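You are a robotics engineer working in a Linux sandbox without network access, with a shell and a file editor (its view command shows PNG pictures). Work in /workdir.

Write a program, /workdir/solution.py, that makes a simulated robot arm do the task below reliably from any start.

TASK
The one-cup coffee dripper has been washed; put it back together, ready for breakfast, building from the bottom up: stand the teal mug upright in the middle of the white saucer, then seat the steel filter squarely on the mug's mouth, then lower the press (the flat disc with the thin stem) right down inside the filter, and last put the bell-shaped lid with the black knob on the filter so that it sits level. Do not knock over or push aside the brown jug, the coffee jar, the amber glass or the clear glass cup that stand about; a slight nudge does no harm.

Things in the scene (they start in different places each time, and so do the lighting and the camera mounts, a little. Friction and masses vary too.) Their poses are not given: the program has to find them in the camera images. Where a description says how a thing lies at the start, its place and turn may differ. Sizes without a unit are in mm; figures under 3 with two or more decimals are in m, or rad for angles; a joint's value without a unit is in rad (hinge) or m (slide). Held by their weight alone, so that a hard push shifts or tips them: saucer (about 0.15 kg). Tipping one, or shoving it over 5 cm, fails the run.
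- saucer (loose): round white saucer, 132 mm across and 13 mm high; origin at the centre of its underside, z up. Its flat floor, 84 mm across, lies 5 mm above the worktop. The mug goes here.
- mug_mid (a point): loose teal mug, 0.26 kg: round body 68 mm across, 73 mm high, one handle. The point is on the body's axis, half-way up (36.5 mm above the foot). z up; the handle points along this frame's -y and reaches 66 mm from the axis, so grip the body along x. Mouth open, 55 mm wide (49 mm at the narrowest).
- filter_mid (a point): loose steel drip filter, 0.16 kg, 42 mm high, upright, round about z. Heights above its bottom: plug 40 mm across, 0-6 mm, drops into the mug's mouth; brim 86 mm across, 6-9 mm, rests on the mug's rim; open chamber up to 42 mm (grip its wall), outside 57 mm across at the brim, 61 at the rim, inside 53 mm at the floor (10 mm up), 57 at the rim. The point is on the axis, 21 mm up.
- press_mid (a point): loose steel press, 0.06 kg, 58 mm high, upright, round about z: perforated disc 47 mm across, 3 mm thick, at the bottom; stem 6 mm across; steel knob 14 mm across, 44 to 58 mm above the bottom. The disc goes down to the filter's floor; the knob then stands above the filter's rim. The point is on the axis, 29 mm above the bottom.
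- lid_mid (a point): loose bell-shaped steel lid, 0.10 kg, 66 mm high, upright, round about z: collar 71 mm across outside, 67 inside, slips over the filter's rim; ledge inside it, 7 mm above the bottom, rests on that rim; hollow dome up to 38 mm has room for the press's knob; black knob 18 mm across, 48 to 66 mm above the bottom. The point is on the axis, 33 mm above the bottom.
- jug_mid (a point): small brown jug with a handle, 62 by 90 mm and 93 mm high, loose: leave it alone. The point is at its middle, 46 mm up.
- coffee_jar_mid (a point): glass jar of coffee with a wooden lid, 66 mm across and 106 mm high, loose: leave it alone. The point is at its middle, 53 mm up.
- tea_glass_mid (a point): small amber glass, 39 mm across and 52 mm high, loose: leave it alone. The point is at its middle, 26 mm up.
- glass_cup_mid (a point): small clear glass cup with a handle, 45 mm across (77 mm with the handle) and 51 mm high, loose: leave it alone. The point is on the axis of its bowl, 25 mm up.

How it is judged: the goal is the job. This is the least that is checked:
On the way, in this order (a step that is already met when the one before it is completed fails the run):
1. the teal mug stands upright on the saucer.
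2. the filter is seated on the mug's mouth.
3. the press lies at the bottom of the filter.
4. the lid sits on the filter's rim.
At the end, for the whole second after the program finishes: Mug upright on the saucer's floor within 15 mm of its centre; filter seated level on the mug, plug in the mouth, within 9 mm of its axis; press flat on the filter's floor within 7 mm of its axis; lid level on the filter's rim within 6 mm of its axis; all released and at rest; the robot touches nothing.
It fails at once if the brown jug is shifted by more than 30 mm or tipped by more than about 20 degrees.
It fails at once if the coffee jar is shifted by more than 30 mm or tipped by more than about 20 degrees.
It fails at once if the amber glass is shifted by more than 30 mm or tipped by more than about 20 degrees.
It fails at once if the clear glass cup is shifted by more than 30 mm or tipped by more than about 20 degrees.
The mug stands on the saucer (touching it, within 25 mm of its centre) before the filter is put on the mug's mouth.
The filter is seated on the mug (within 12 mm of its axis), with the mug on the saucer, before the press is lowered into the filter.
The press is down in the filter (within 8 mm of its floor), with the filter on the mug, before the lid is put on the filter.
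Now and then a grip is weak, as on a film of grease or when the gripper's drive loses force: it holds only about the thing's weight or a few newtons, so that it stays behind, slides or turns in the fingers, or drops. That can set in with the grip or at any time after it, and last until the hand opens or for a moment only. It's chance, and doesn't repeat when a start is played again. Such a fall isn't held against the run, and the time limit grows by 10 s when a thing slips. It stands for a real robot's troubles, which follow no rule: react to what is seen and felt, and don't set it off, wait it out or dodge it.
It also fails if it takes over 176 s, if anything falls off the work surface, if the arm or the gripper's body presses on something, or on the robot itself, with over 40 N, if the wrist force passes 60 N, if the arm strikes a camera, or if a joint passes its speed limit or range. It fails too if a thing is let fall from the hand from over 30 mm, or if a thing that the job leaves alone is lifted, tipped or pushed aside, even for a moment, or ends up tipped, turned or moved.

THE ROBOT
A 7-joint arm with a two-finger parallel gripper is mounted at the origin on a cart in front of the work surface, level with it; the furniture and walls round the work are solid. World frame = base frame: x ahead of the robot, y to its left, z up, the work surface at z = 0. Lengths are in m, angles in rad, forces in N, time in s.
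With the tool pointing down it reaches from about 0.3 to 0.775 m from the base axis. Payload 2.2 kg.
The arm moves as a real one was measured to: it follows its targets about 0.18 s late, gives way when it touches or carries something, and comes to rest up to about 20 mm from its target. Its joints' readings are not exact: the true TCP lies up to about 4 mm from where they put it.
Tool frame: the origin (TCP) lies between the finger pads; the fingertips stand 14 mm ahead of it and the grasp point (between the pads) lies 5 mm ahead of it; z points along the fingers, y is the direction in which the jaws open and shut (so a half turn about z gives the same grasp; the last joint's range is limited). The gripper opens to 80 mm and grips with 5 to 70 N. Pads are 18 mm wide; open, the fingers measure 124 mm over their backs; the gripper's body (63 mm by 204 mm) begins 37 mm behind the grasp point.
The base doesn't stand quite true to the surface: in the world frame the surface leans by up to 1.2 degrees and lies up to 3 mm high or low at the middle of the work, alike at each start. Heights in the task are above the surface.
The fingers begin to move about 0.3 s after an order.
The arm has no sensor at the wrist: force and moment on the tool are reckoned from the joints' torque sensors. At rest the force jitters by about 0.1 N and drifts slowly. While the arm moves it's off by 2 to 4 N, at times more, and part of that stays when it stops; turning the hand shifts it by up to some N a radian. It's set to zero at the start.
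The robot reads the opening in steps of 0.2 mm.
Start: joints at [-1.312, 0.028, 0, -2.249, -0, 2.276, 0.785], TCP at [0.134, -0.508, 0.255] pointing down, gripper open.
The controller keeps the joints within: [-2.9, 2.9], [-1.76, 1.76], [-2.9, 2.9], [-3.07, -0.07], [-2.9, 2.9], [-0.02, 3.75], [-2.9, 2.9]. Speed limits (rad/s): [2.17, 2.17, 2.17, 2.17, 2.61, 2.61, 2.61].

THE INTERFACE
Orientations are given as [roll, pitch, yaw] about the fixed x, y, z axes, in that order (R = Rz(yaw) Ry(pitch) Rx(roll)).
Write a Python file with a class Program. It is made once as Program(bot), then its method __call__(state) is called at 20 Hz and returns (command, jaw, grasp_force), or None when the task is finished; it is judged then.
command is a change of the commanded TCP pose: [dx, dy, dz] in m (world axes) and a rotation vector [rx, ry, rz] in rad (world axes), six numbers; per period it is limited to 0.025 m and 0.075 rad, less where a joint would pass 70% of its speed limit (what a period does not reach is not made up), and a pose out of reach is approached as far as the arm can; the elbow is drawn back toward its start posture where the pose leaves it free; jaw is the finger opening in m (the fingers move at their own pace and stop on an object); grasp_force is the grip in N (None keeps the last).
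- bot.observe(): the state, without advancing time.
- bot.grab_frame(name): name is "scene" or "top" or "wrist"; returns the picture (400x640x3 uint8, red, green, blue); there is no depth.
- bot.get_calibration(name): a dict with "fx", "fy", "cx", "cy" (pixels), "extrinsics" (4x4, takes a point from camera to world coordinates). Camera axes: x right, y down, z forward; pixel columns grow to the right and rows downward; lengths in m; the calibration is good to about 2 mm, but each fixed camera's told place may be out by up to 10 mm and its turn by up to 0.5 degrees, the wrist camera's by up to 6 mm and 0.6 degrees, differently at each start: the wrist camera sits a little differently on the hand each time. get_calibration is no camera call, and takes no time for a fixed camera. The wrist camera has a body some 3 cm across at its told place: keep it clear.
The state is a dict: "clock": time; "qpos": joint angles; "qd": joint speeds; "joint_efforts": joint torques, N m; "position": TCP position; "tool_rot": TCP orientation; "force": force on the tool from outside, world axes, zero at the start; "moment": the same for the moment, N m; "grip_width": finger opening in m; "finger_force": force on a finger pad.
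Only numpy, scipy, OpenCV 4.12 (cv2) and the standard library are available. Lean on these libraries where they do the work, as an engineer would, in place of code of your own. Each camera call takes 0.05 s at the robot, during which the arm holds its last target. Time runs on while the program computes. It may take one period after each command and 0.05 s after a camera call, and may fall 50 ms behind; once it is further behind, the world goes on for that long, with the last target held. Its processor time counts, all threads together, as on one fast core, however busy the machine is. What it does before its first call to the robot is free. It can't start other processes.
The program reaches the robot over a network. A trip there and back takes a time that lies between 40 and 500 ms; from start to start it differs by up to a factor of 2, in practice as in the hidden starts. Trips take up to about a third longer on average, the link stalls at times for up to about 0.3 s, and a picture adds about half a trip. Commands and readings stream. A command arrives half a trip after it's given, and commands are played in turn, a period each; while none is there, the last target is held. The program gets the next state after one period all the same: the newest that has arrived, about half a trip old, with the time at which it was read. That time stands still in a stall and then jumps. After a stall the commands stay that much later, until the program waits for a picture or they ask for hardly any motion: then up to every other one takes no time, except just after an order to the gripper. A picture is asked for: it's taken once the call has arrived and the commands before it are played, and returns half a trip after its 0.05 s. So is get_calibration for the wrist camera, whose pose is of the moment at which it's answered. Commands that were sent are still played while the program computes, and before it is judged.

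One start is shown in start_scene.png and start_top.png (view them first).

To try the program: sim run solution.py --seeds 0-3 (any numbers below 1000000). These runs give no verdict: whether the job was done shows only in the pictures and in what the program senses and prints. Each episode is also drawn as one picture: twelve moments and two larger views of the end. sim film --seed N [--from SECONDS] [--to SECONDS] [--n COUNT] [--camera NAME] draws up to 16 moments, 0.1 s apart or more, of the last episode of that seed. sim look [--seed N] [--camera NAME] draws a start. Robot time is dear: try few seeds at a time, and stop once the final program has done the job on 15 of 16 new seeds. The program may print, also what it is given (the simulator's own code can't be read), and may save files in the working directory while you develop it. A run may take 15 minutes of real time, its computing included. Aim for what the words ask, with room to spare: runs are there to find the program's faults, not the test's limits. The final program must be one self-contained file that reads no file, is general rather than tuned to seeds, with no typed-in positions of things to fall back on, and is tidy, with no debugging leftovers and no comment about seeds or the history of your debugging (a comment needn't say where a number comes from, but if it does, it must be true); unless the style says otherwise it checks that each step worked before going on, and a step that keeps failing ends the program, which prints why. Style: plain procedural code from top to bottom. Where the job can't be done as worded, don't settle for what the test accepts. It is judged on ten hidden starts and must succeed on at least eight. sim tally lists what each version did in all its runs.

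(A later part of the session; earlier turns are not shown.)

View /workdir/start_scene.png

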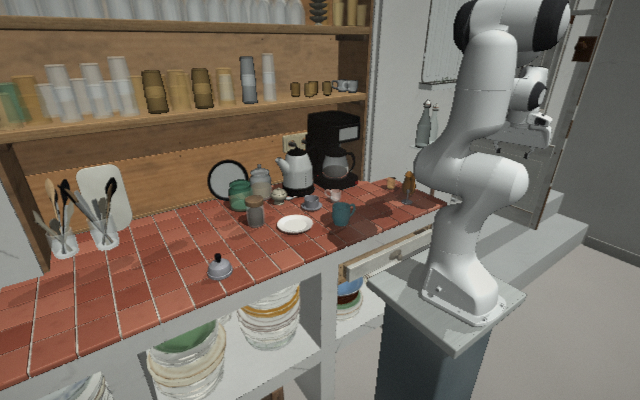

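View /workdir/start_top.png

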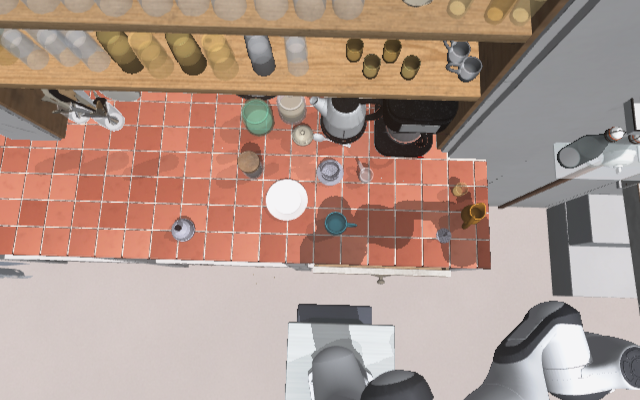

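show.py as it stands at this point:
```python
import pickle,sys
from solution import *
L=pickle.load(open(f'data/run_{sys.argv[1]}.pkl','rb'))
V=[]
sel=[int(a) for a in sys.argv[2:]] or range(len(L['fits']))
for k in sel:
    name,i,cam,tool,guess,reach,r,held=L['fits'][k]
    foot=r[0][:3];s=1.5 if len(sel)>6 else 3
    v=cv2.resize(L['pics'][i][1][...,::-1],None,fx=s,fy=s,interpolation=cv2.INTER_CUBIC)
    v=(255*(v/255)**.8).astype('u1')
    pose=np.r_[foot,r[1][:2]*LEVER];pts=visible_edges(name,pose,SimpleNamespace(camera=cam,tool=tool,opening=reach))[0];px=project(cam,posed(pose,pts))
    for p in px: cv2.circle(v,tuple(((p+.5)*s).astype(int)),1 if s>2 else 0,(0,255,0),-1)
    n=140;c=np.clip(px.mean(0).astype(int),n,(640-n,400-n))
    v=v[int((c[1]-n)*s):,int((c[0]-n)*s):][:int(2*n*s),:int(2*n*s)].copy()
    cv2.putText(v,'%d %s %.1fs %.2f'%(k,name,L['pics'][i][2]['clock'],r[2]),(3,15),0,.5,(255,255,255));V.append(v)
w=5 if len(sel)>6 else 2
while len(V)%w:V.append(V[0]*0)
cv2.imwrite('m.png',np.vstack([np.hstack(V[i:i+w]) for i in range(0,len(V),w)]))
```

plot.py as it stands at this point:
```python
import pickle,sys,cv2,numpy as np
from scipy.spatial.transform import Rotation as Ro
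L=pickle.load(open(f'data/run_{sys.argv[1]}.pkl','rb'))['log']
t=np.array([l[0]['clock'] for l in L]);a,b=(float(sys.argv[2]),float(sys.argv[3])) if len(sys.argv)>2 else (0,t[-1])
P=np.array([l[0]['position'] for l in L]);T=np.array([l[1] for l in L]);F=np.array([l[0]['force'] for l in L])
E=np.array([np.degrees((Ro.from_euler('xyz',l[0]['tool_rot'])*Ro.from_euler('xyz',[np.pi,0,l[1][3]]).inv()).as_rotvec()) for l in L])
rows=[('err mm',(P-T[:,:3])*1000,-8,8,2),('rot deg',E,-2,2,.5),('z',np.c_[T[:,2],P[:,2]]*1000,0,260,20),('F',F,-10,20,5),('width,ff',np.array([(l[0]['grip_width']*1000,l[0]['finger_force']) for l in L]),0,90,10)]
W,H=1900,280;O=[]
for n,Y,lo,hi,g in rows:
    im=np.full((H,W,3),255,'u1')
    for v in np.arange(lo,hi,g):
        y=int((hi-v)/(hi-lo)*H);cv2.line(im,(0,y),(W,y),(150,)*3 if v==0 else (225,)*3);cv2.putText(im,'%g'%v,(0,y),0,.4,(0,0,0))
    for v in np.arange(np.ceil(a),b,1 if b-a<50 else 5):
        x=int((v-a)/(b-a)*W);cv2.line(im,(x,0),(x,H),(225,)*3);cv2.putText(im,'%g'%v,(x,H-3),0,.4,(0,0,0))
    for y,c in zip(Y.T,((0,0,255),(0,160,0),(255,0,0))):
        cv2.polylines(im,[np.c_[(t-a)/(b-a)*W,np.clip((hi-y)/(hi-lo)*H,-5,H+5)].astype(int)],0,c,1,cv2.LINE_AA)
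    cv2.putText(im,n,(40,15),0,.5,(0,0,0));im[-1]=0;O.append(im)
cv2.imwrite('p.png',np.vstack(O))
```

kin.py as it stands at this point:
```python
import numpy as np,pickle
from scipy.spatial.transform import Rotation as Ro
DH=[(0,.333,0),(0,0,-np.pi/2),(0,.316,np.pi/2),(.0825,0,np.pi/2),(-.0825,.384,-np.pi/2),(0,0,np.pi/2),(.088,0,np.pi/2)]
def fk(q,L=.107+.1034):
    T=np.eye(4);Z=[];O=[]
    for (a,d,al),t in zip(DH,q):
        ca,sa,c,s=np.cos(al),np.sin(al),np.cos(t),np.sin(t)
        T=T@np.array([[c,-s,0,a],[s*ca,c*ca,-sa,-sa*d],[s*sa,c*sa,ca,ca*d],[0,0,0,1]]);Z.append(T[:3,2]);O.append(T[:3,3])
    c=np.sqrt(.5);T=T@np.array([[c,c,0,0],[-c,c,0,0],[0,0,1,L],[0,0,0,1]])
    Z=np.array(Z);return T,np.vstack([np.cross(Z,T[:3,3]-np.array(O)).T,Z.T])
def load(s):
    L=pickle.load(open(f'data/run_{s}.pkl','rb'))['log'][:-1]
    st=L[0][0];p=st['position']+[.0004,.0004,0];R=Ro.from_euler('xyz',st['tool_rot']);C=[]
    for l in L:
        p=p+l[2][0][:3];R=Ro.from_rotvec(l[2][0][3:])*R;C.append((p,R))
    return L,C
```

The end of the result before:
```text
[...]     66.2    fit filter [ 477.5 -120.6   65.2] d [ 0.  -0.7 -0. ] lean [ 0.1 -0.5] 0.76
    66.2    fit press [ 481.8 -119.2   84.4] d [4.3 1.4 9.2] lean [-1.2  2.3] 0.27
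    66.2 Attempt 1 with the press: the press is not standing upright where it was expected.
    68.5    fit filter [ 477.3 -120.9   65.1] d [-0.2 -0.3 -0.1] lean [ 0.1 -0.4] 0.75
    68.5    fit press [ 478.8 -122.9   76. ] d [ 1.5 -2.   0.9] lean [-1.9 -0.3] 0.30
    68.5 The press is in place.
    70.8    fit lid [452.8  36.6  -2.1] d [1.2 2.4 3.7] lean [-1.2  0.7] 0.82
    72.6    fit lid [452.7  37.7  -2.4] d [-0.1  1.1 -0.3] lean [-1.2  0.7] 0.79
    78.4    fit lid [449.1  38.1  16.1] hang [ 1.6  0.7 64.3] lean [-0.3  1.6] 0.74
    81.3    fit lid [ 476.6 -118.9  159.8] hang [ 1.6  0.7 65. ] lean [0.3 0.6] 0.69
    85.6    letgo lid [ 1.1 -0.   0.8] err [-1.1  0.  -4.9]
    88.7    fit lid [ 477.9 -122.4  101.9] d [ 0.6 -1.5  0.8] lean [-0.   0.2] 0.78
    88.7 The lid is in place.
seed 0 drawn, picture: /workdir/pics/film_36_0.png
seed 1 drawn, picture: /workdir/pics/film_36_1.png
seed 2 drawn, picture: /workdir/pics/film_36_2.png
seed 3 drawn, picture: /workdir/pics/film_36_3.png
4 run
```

```bash
cd /workdir; cat > ends.py <<'E'
import sys,glob,cv2,numpy as np,os
V=[]
for s in sys.argv[1:]:
    f=max(glob.glob(f'pics/film_*_{s}.png'),key=os.path.getmtime);im=cv2.imread(f)[-450:].copy()
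    v=np.hstack([im[:,80:520],im[60:330,720:1140].repeat(1,0)[:0].reshape(450,0,3) if 0 else cv2.resize(im[70:340,640:1180],(540,270))[np.minimum(np.arange(450),269)]]);v[270:,440:]=0
    cv2.putText(v,s,(450,320),0,1.2,(0,255,255),2);V.append(v)
while len(V)%2:V.append(V[0]*0)
cv2.imwrite('e.png',np.vstack([np.hstack(V[i:i+2]) for i in range(0,len(V),2)]))
E
python3 ends.py 0 1 2 3; python3 show.py 3 11 13 14 15 16 18; python3 plot.py 2 52 103
```

View /workdir/e.png

View /workdir/m.png

View /workdir/p.png

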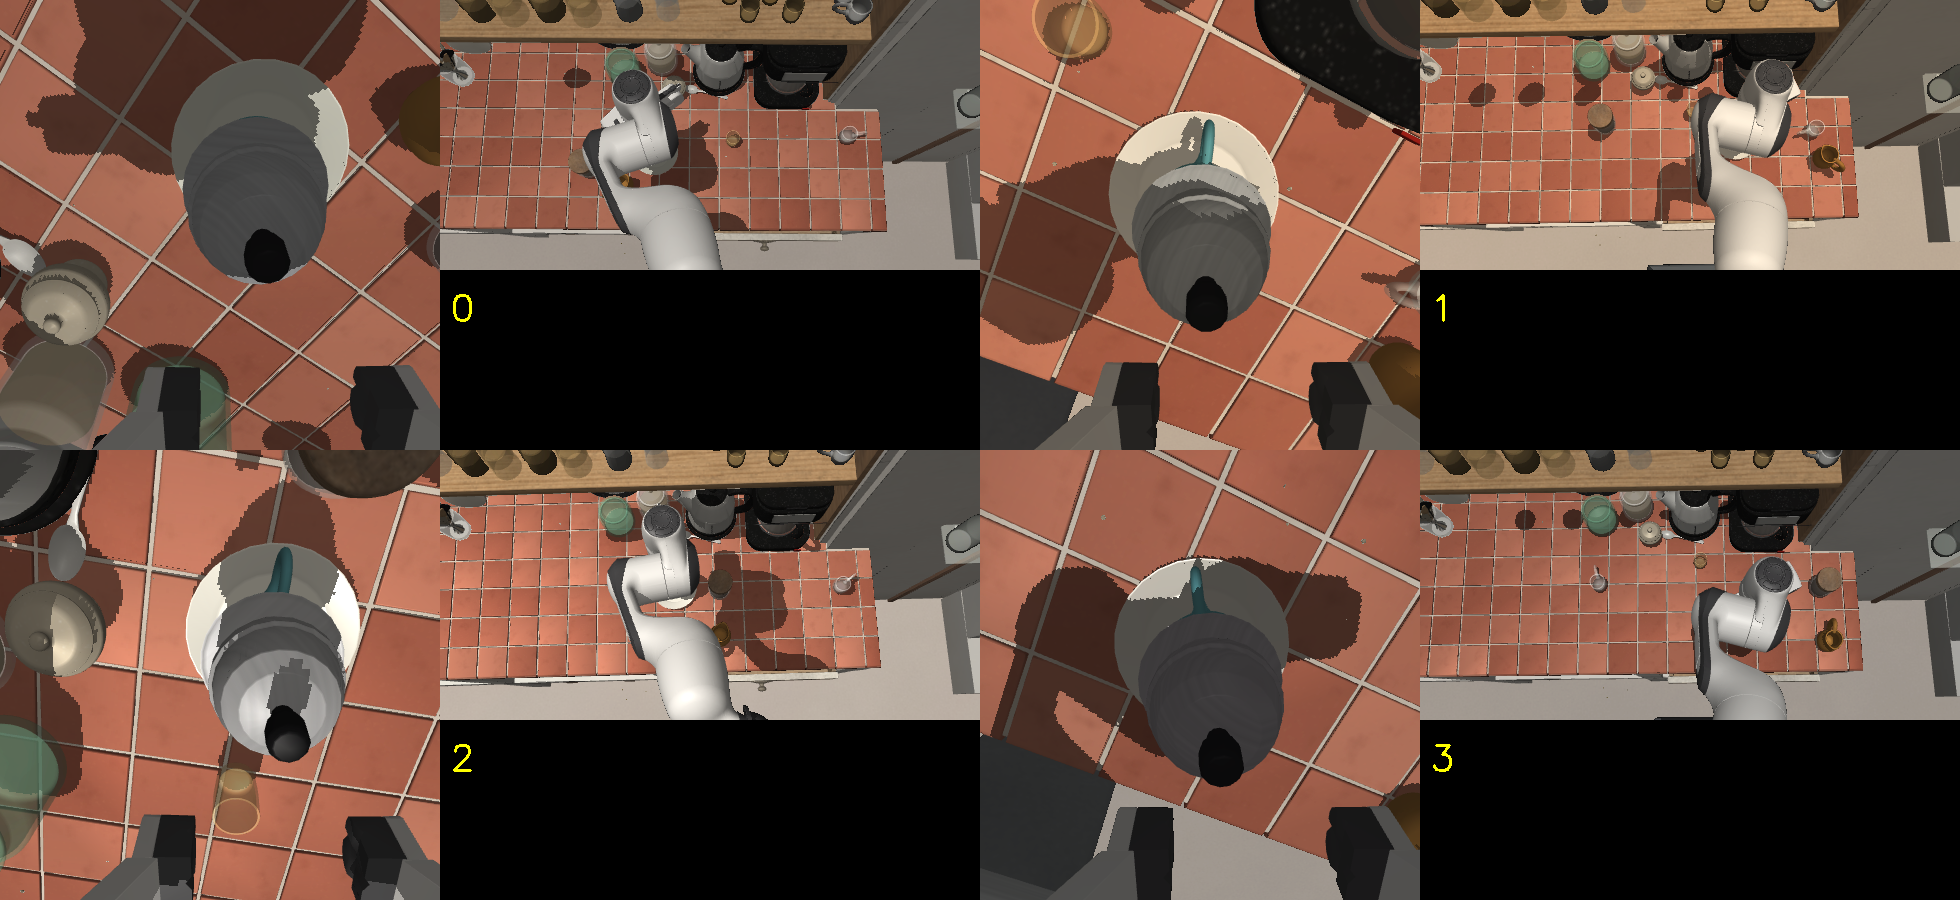

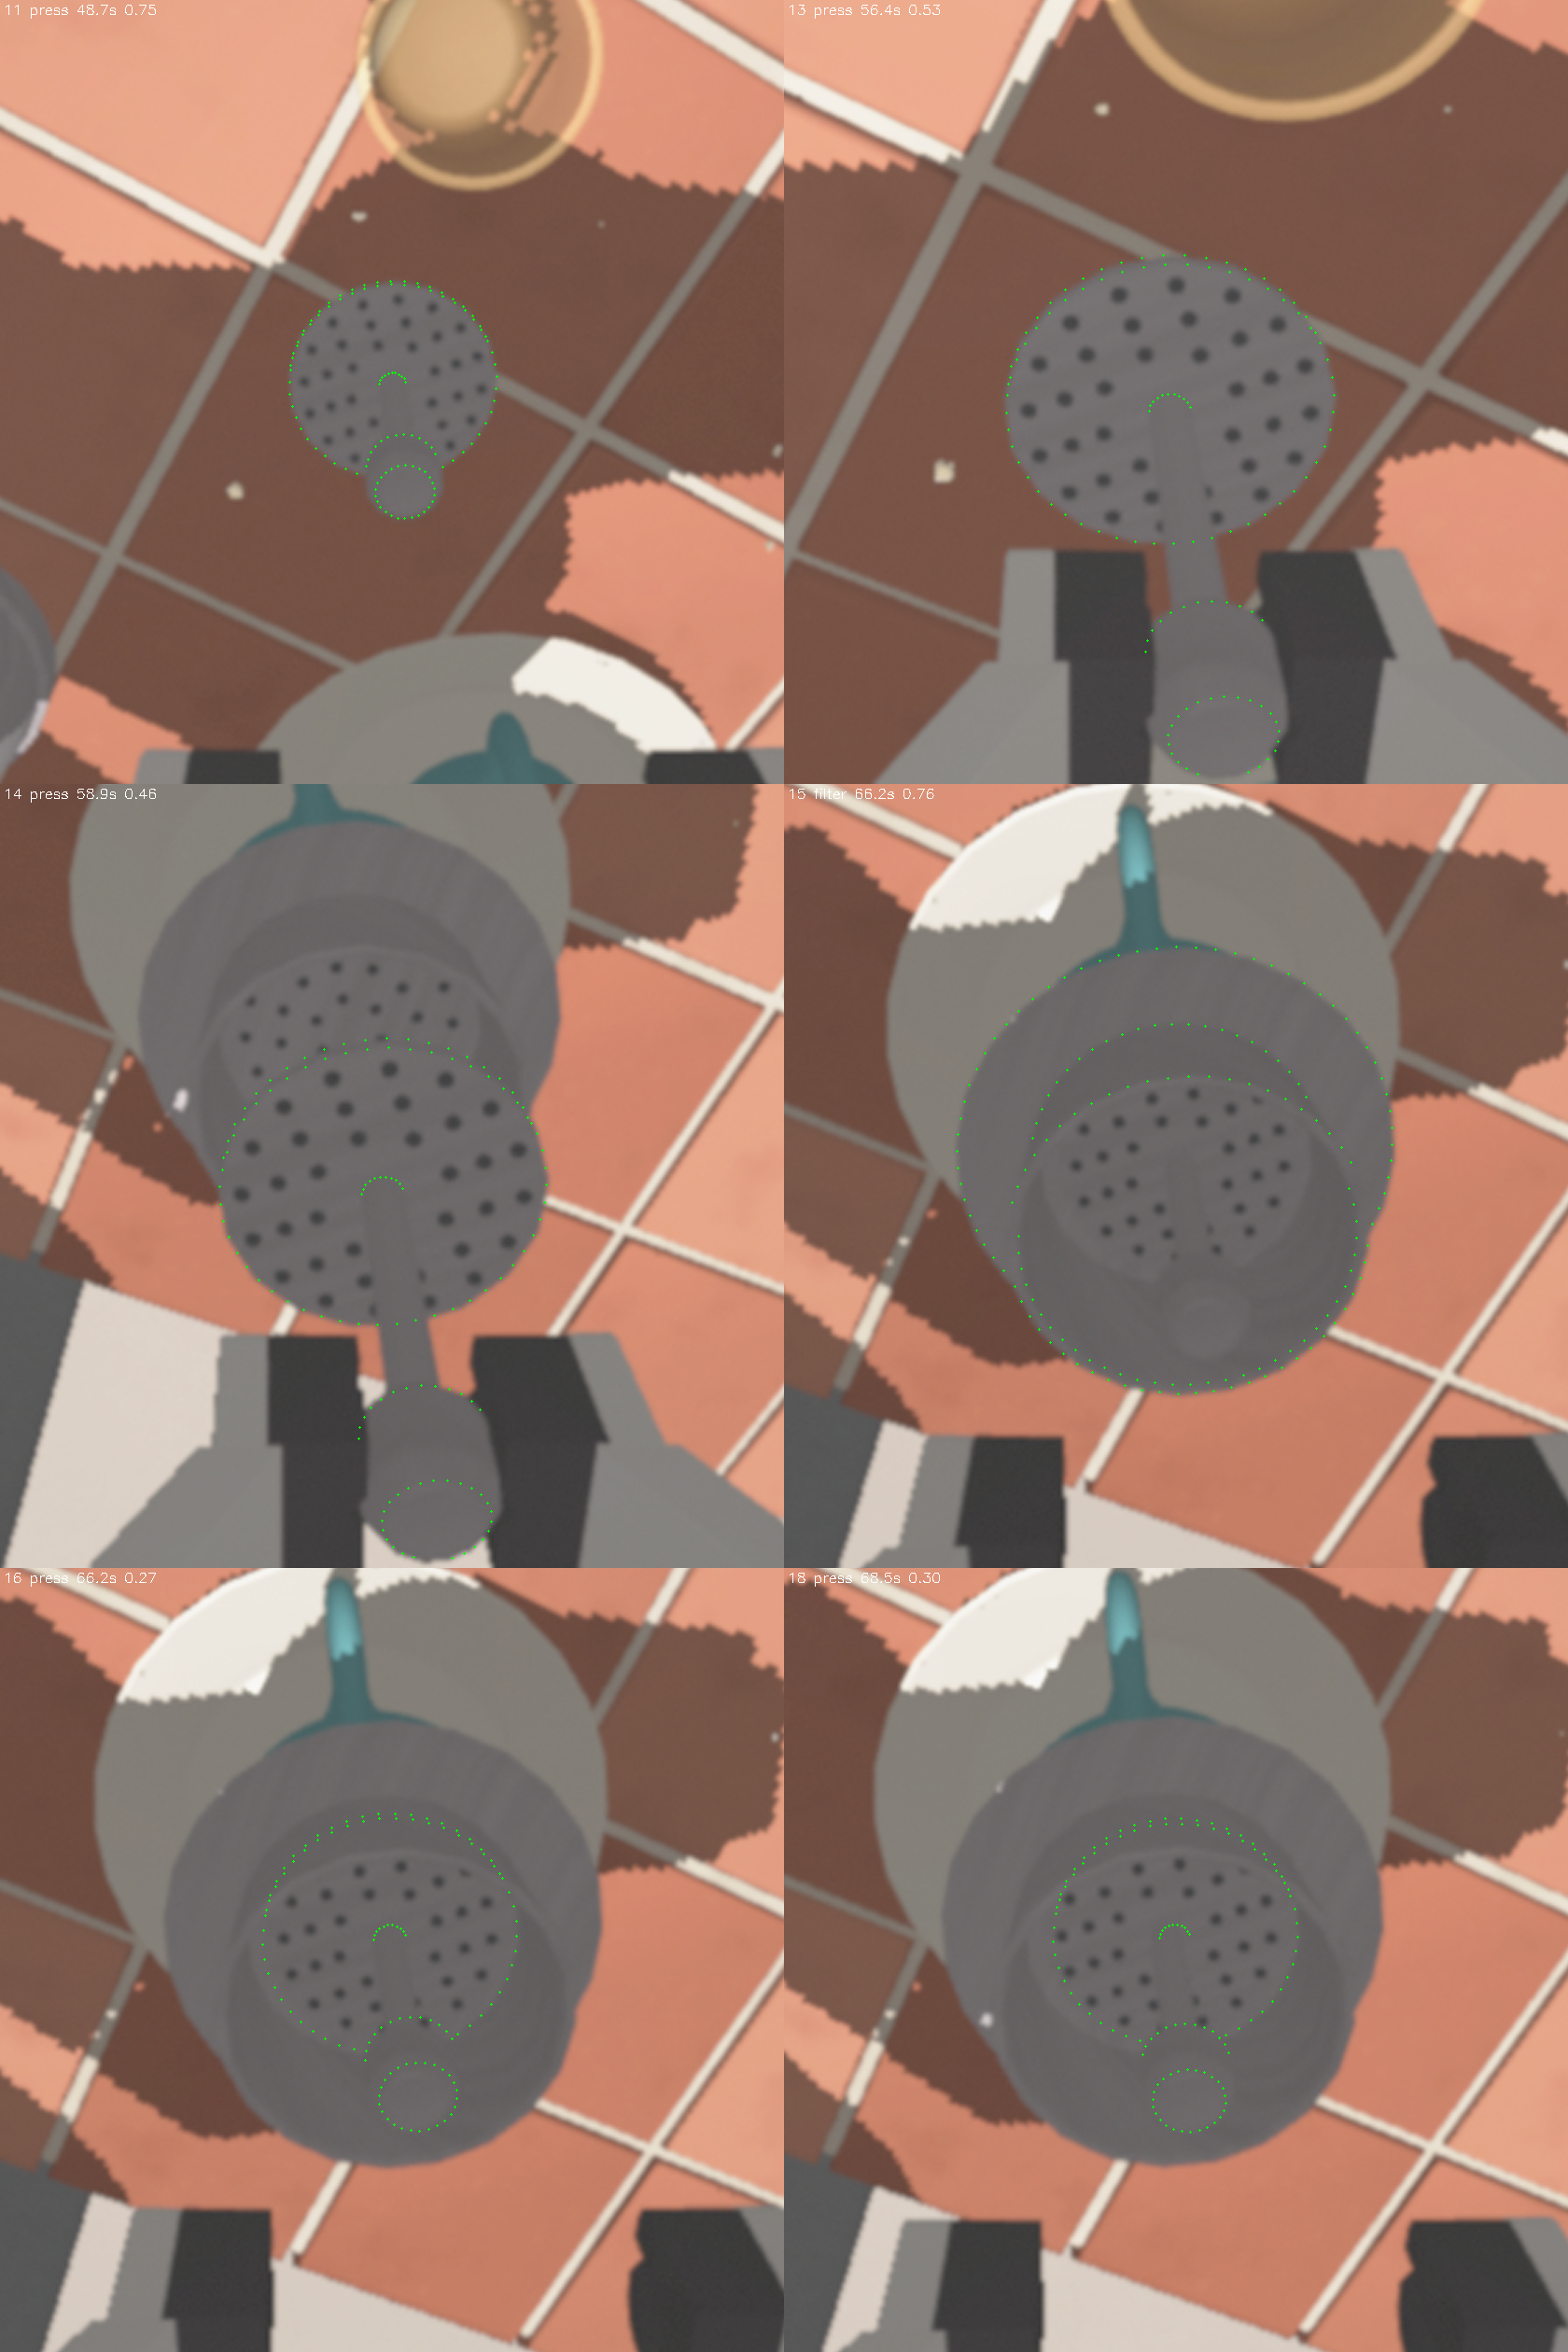

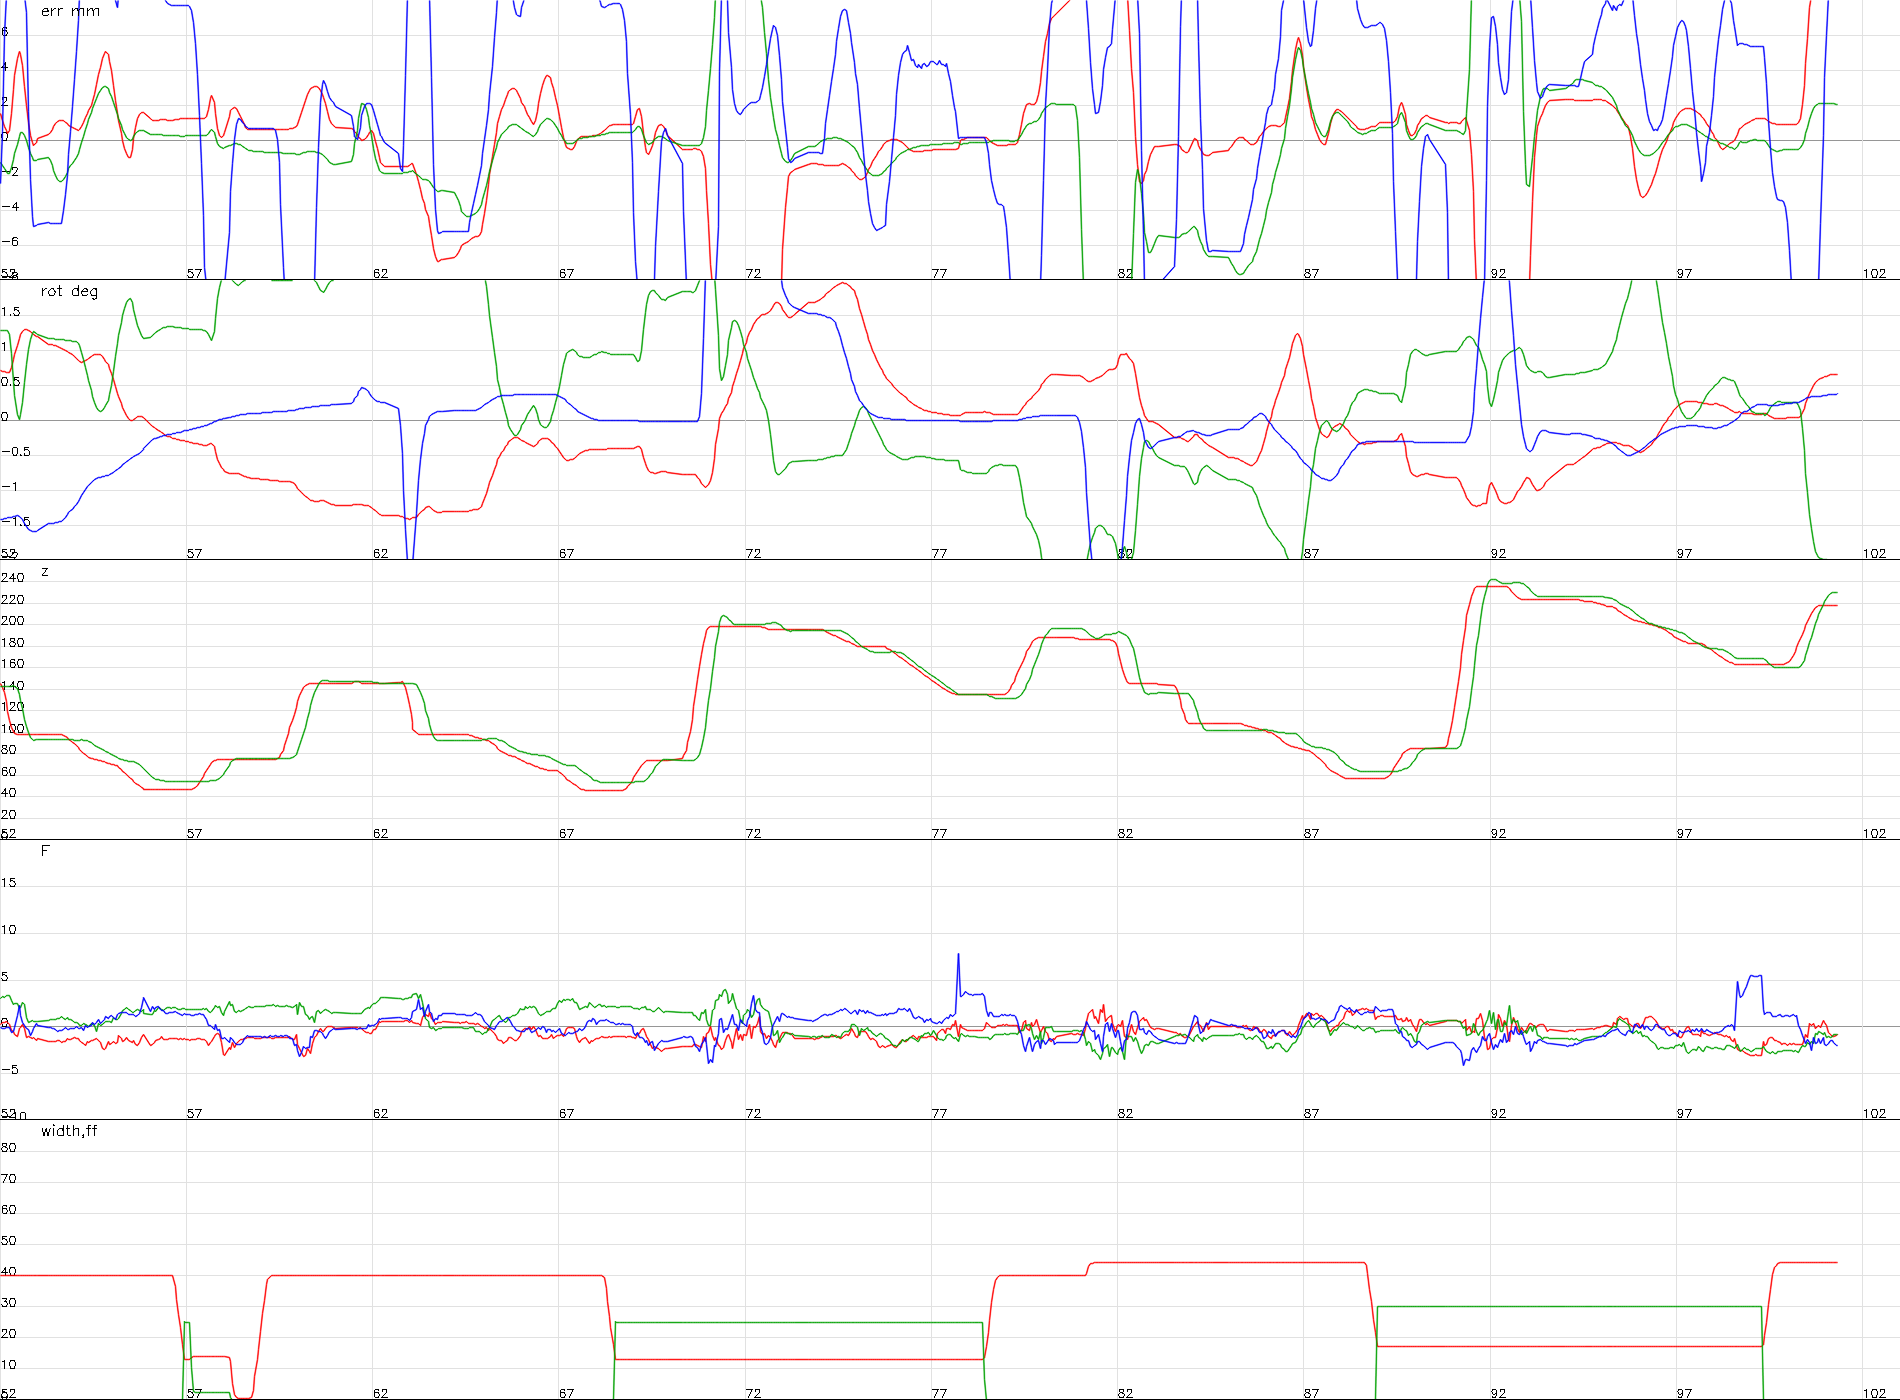

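```bash
cd /workdir; cat > ident.py <<'E'
from kin import *
from scipy.ndimage import uniform_filter1d as uf
import itertools,sys
np.set_printoptions(precision=3,suppress=True,linewidth=200)
for seed in sys.argv[1:]:
    L,C=load(seed);t=np.array([l[0]['clock'] for l in L]);Q=np.array([l[0]['qpos'] for l in L]);QC=[]
    for i,(p,R) in enumerate(C):
        q=Q[min(i+7,len(Q)-1)].copy()
        for _ in range(3):
            T,J=fk(q,.2056);q=q+np.linalg.pinv(J)@np.r_[p-T[:3,3],(R*Ro.from_matrix(T[:3,:3]).inv()).as_rotvec()]
        QC.append(q)
    QC=np.array(QC);tc=t.copy()
    for i in range(1,len(t)):
        if t[i]<=t[i-1]+.01: tc[i]=tc[i-1]+.05
    tc=np.maximum.accumulate(tc)
    g=np.arange(0,t[-1],.025);u=np.r_[True,np.diff(t)>.01]
    for j in(1,3,5):
        q=np.interp(g,t[u],Q[u,j]);slow=uf(abs(np.gradient(np.interp(g,t[u],Q[u,0])))+abs(np.gradient(q)),60)*40<.15
        G=np.array(list(itertools.product(np.arange(0,.026,.002),(.06,.1,.14,.18,.23,.3),(0,.1,.25))));best=[]
        for dl in(.05,.1,.15,.2,.25):
            qc=QC[np.clip(np.searchsorted(tc,g-dl)-1,0,None),j];x=np.full(len(G),qc[0]);X=[]
            for c in qc:
                e=c-x;z=np.sign(e)*np.maximum(abs(e)-G[:,0],0);x=x+(z+G[:,2]*(e-z))*(1-np.exp(-.025/G[:,1]));X.append(x)
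            r=np.array(X)-q[:,None];r=(r-uf(r,120,axis=0))[slow];s=abs(r).mean(0);best.append((s.min()*1e3,dl,*G[s.argmin()]))
        print(seed,'j',j+1,'res,delay,d,tau,leak',np.array(min(best)))
E
for s in 0 1 2 3; do OMP_NUM_THREADS=1 python3 ident.py $s > i$s.txt & done; wait; cat i?.txt; rm i?.txt
```

```text
0 j 2 res,delay,d,tau,leak [3.871 0.25  0.018 0.18  0.   ]
0 j 4 res,delay,d,tau,leak [1.91  0.25  0.018 0.18  0.   ]
0 j 6 res,delay,d,tau,leak [3.027 0.25  0.016 0.14  0.   ]
1 j 2 res,delay,d,tau,leak [3.696 0.25  0.02  0.18  0.   ]
1 j 4 res,delay,d,tau,leak [2.025 0.2   0.018 0.23  0.1  ]
1 j 6 res,delay,d,tau,leak [2.748 0.25  0.016 0.14  0.   ]
2 j 2 res,delay,d,tau,leak [4.227 0.25  0.016 0.18  0.   ]
2 j 4 res,delay,d,tau,leak [2.032 0.25  0.016 0.18  0.   ]
2 j 6 res,delay,d,tau,leak [3.079 0.25  0.016 0.14  0.   ]
3 j 2 res,delay,d,tau,leak [3.754 0.25  0.018 0.18  0.   ]
3 j 4 res,delay,d,tau,leak [2.088 0.25  0.016 0.23  0.   ]
3 j 6 res,delay,d,tau,leak [2.916 0.25  0.016 0.14  0.   ]
```

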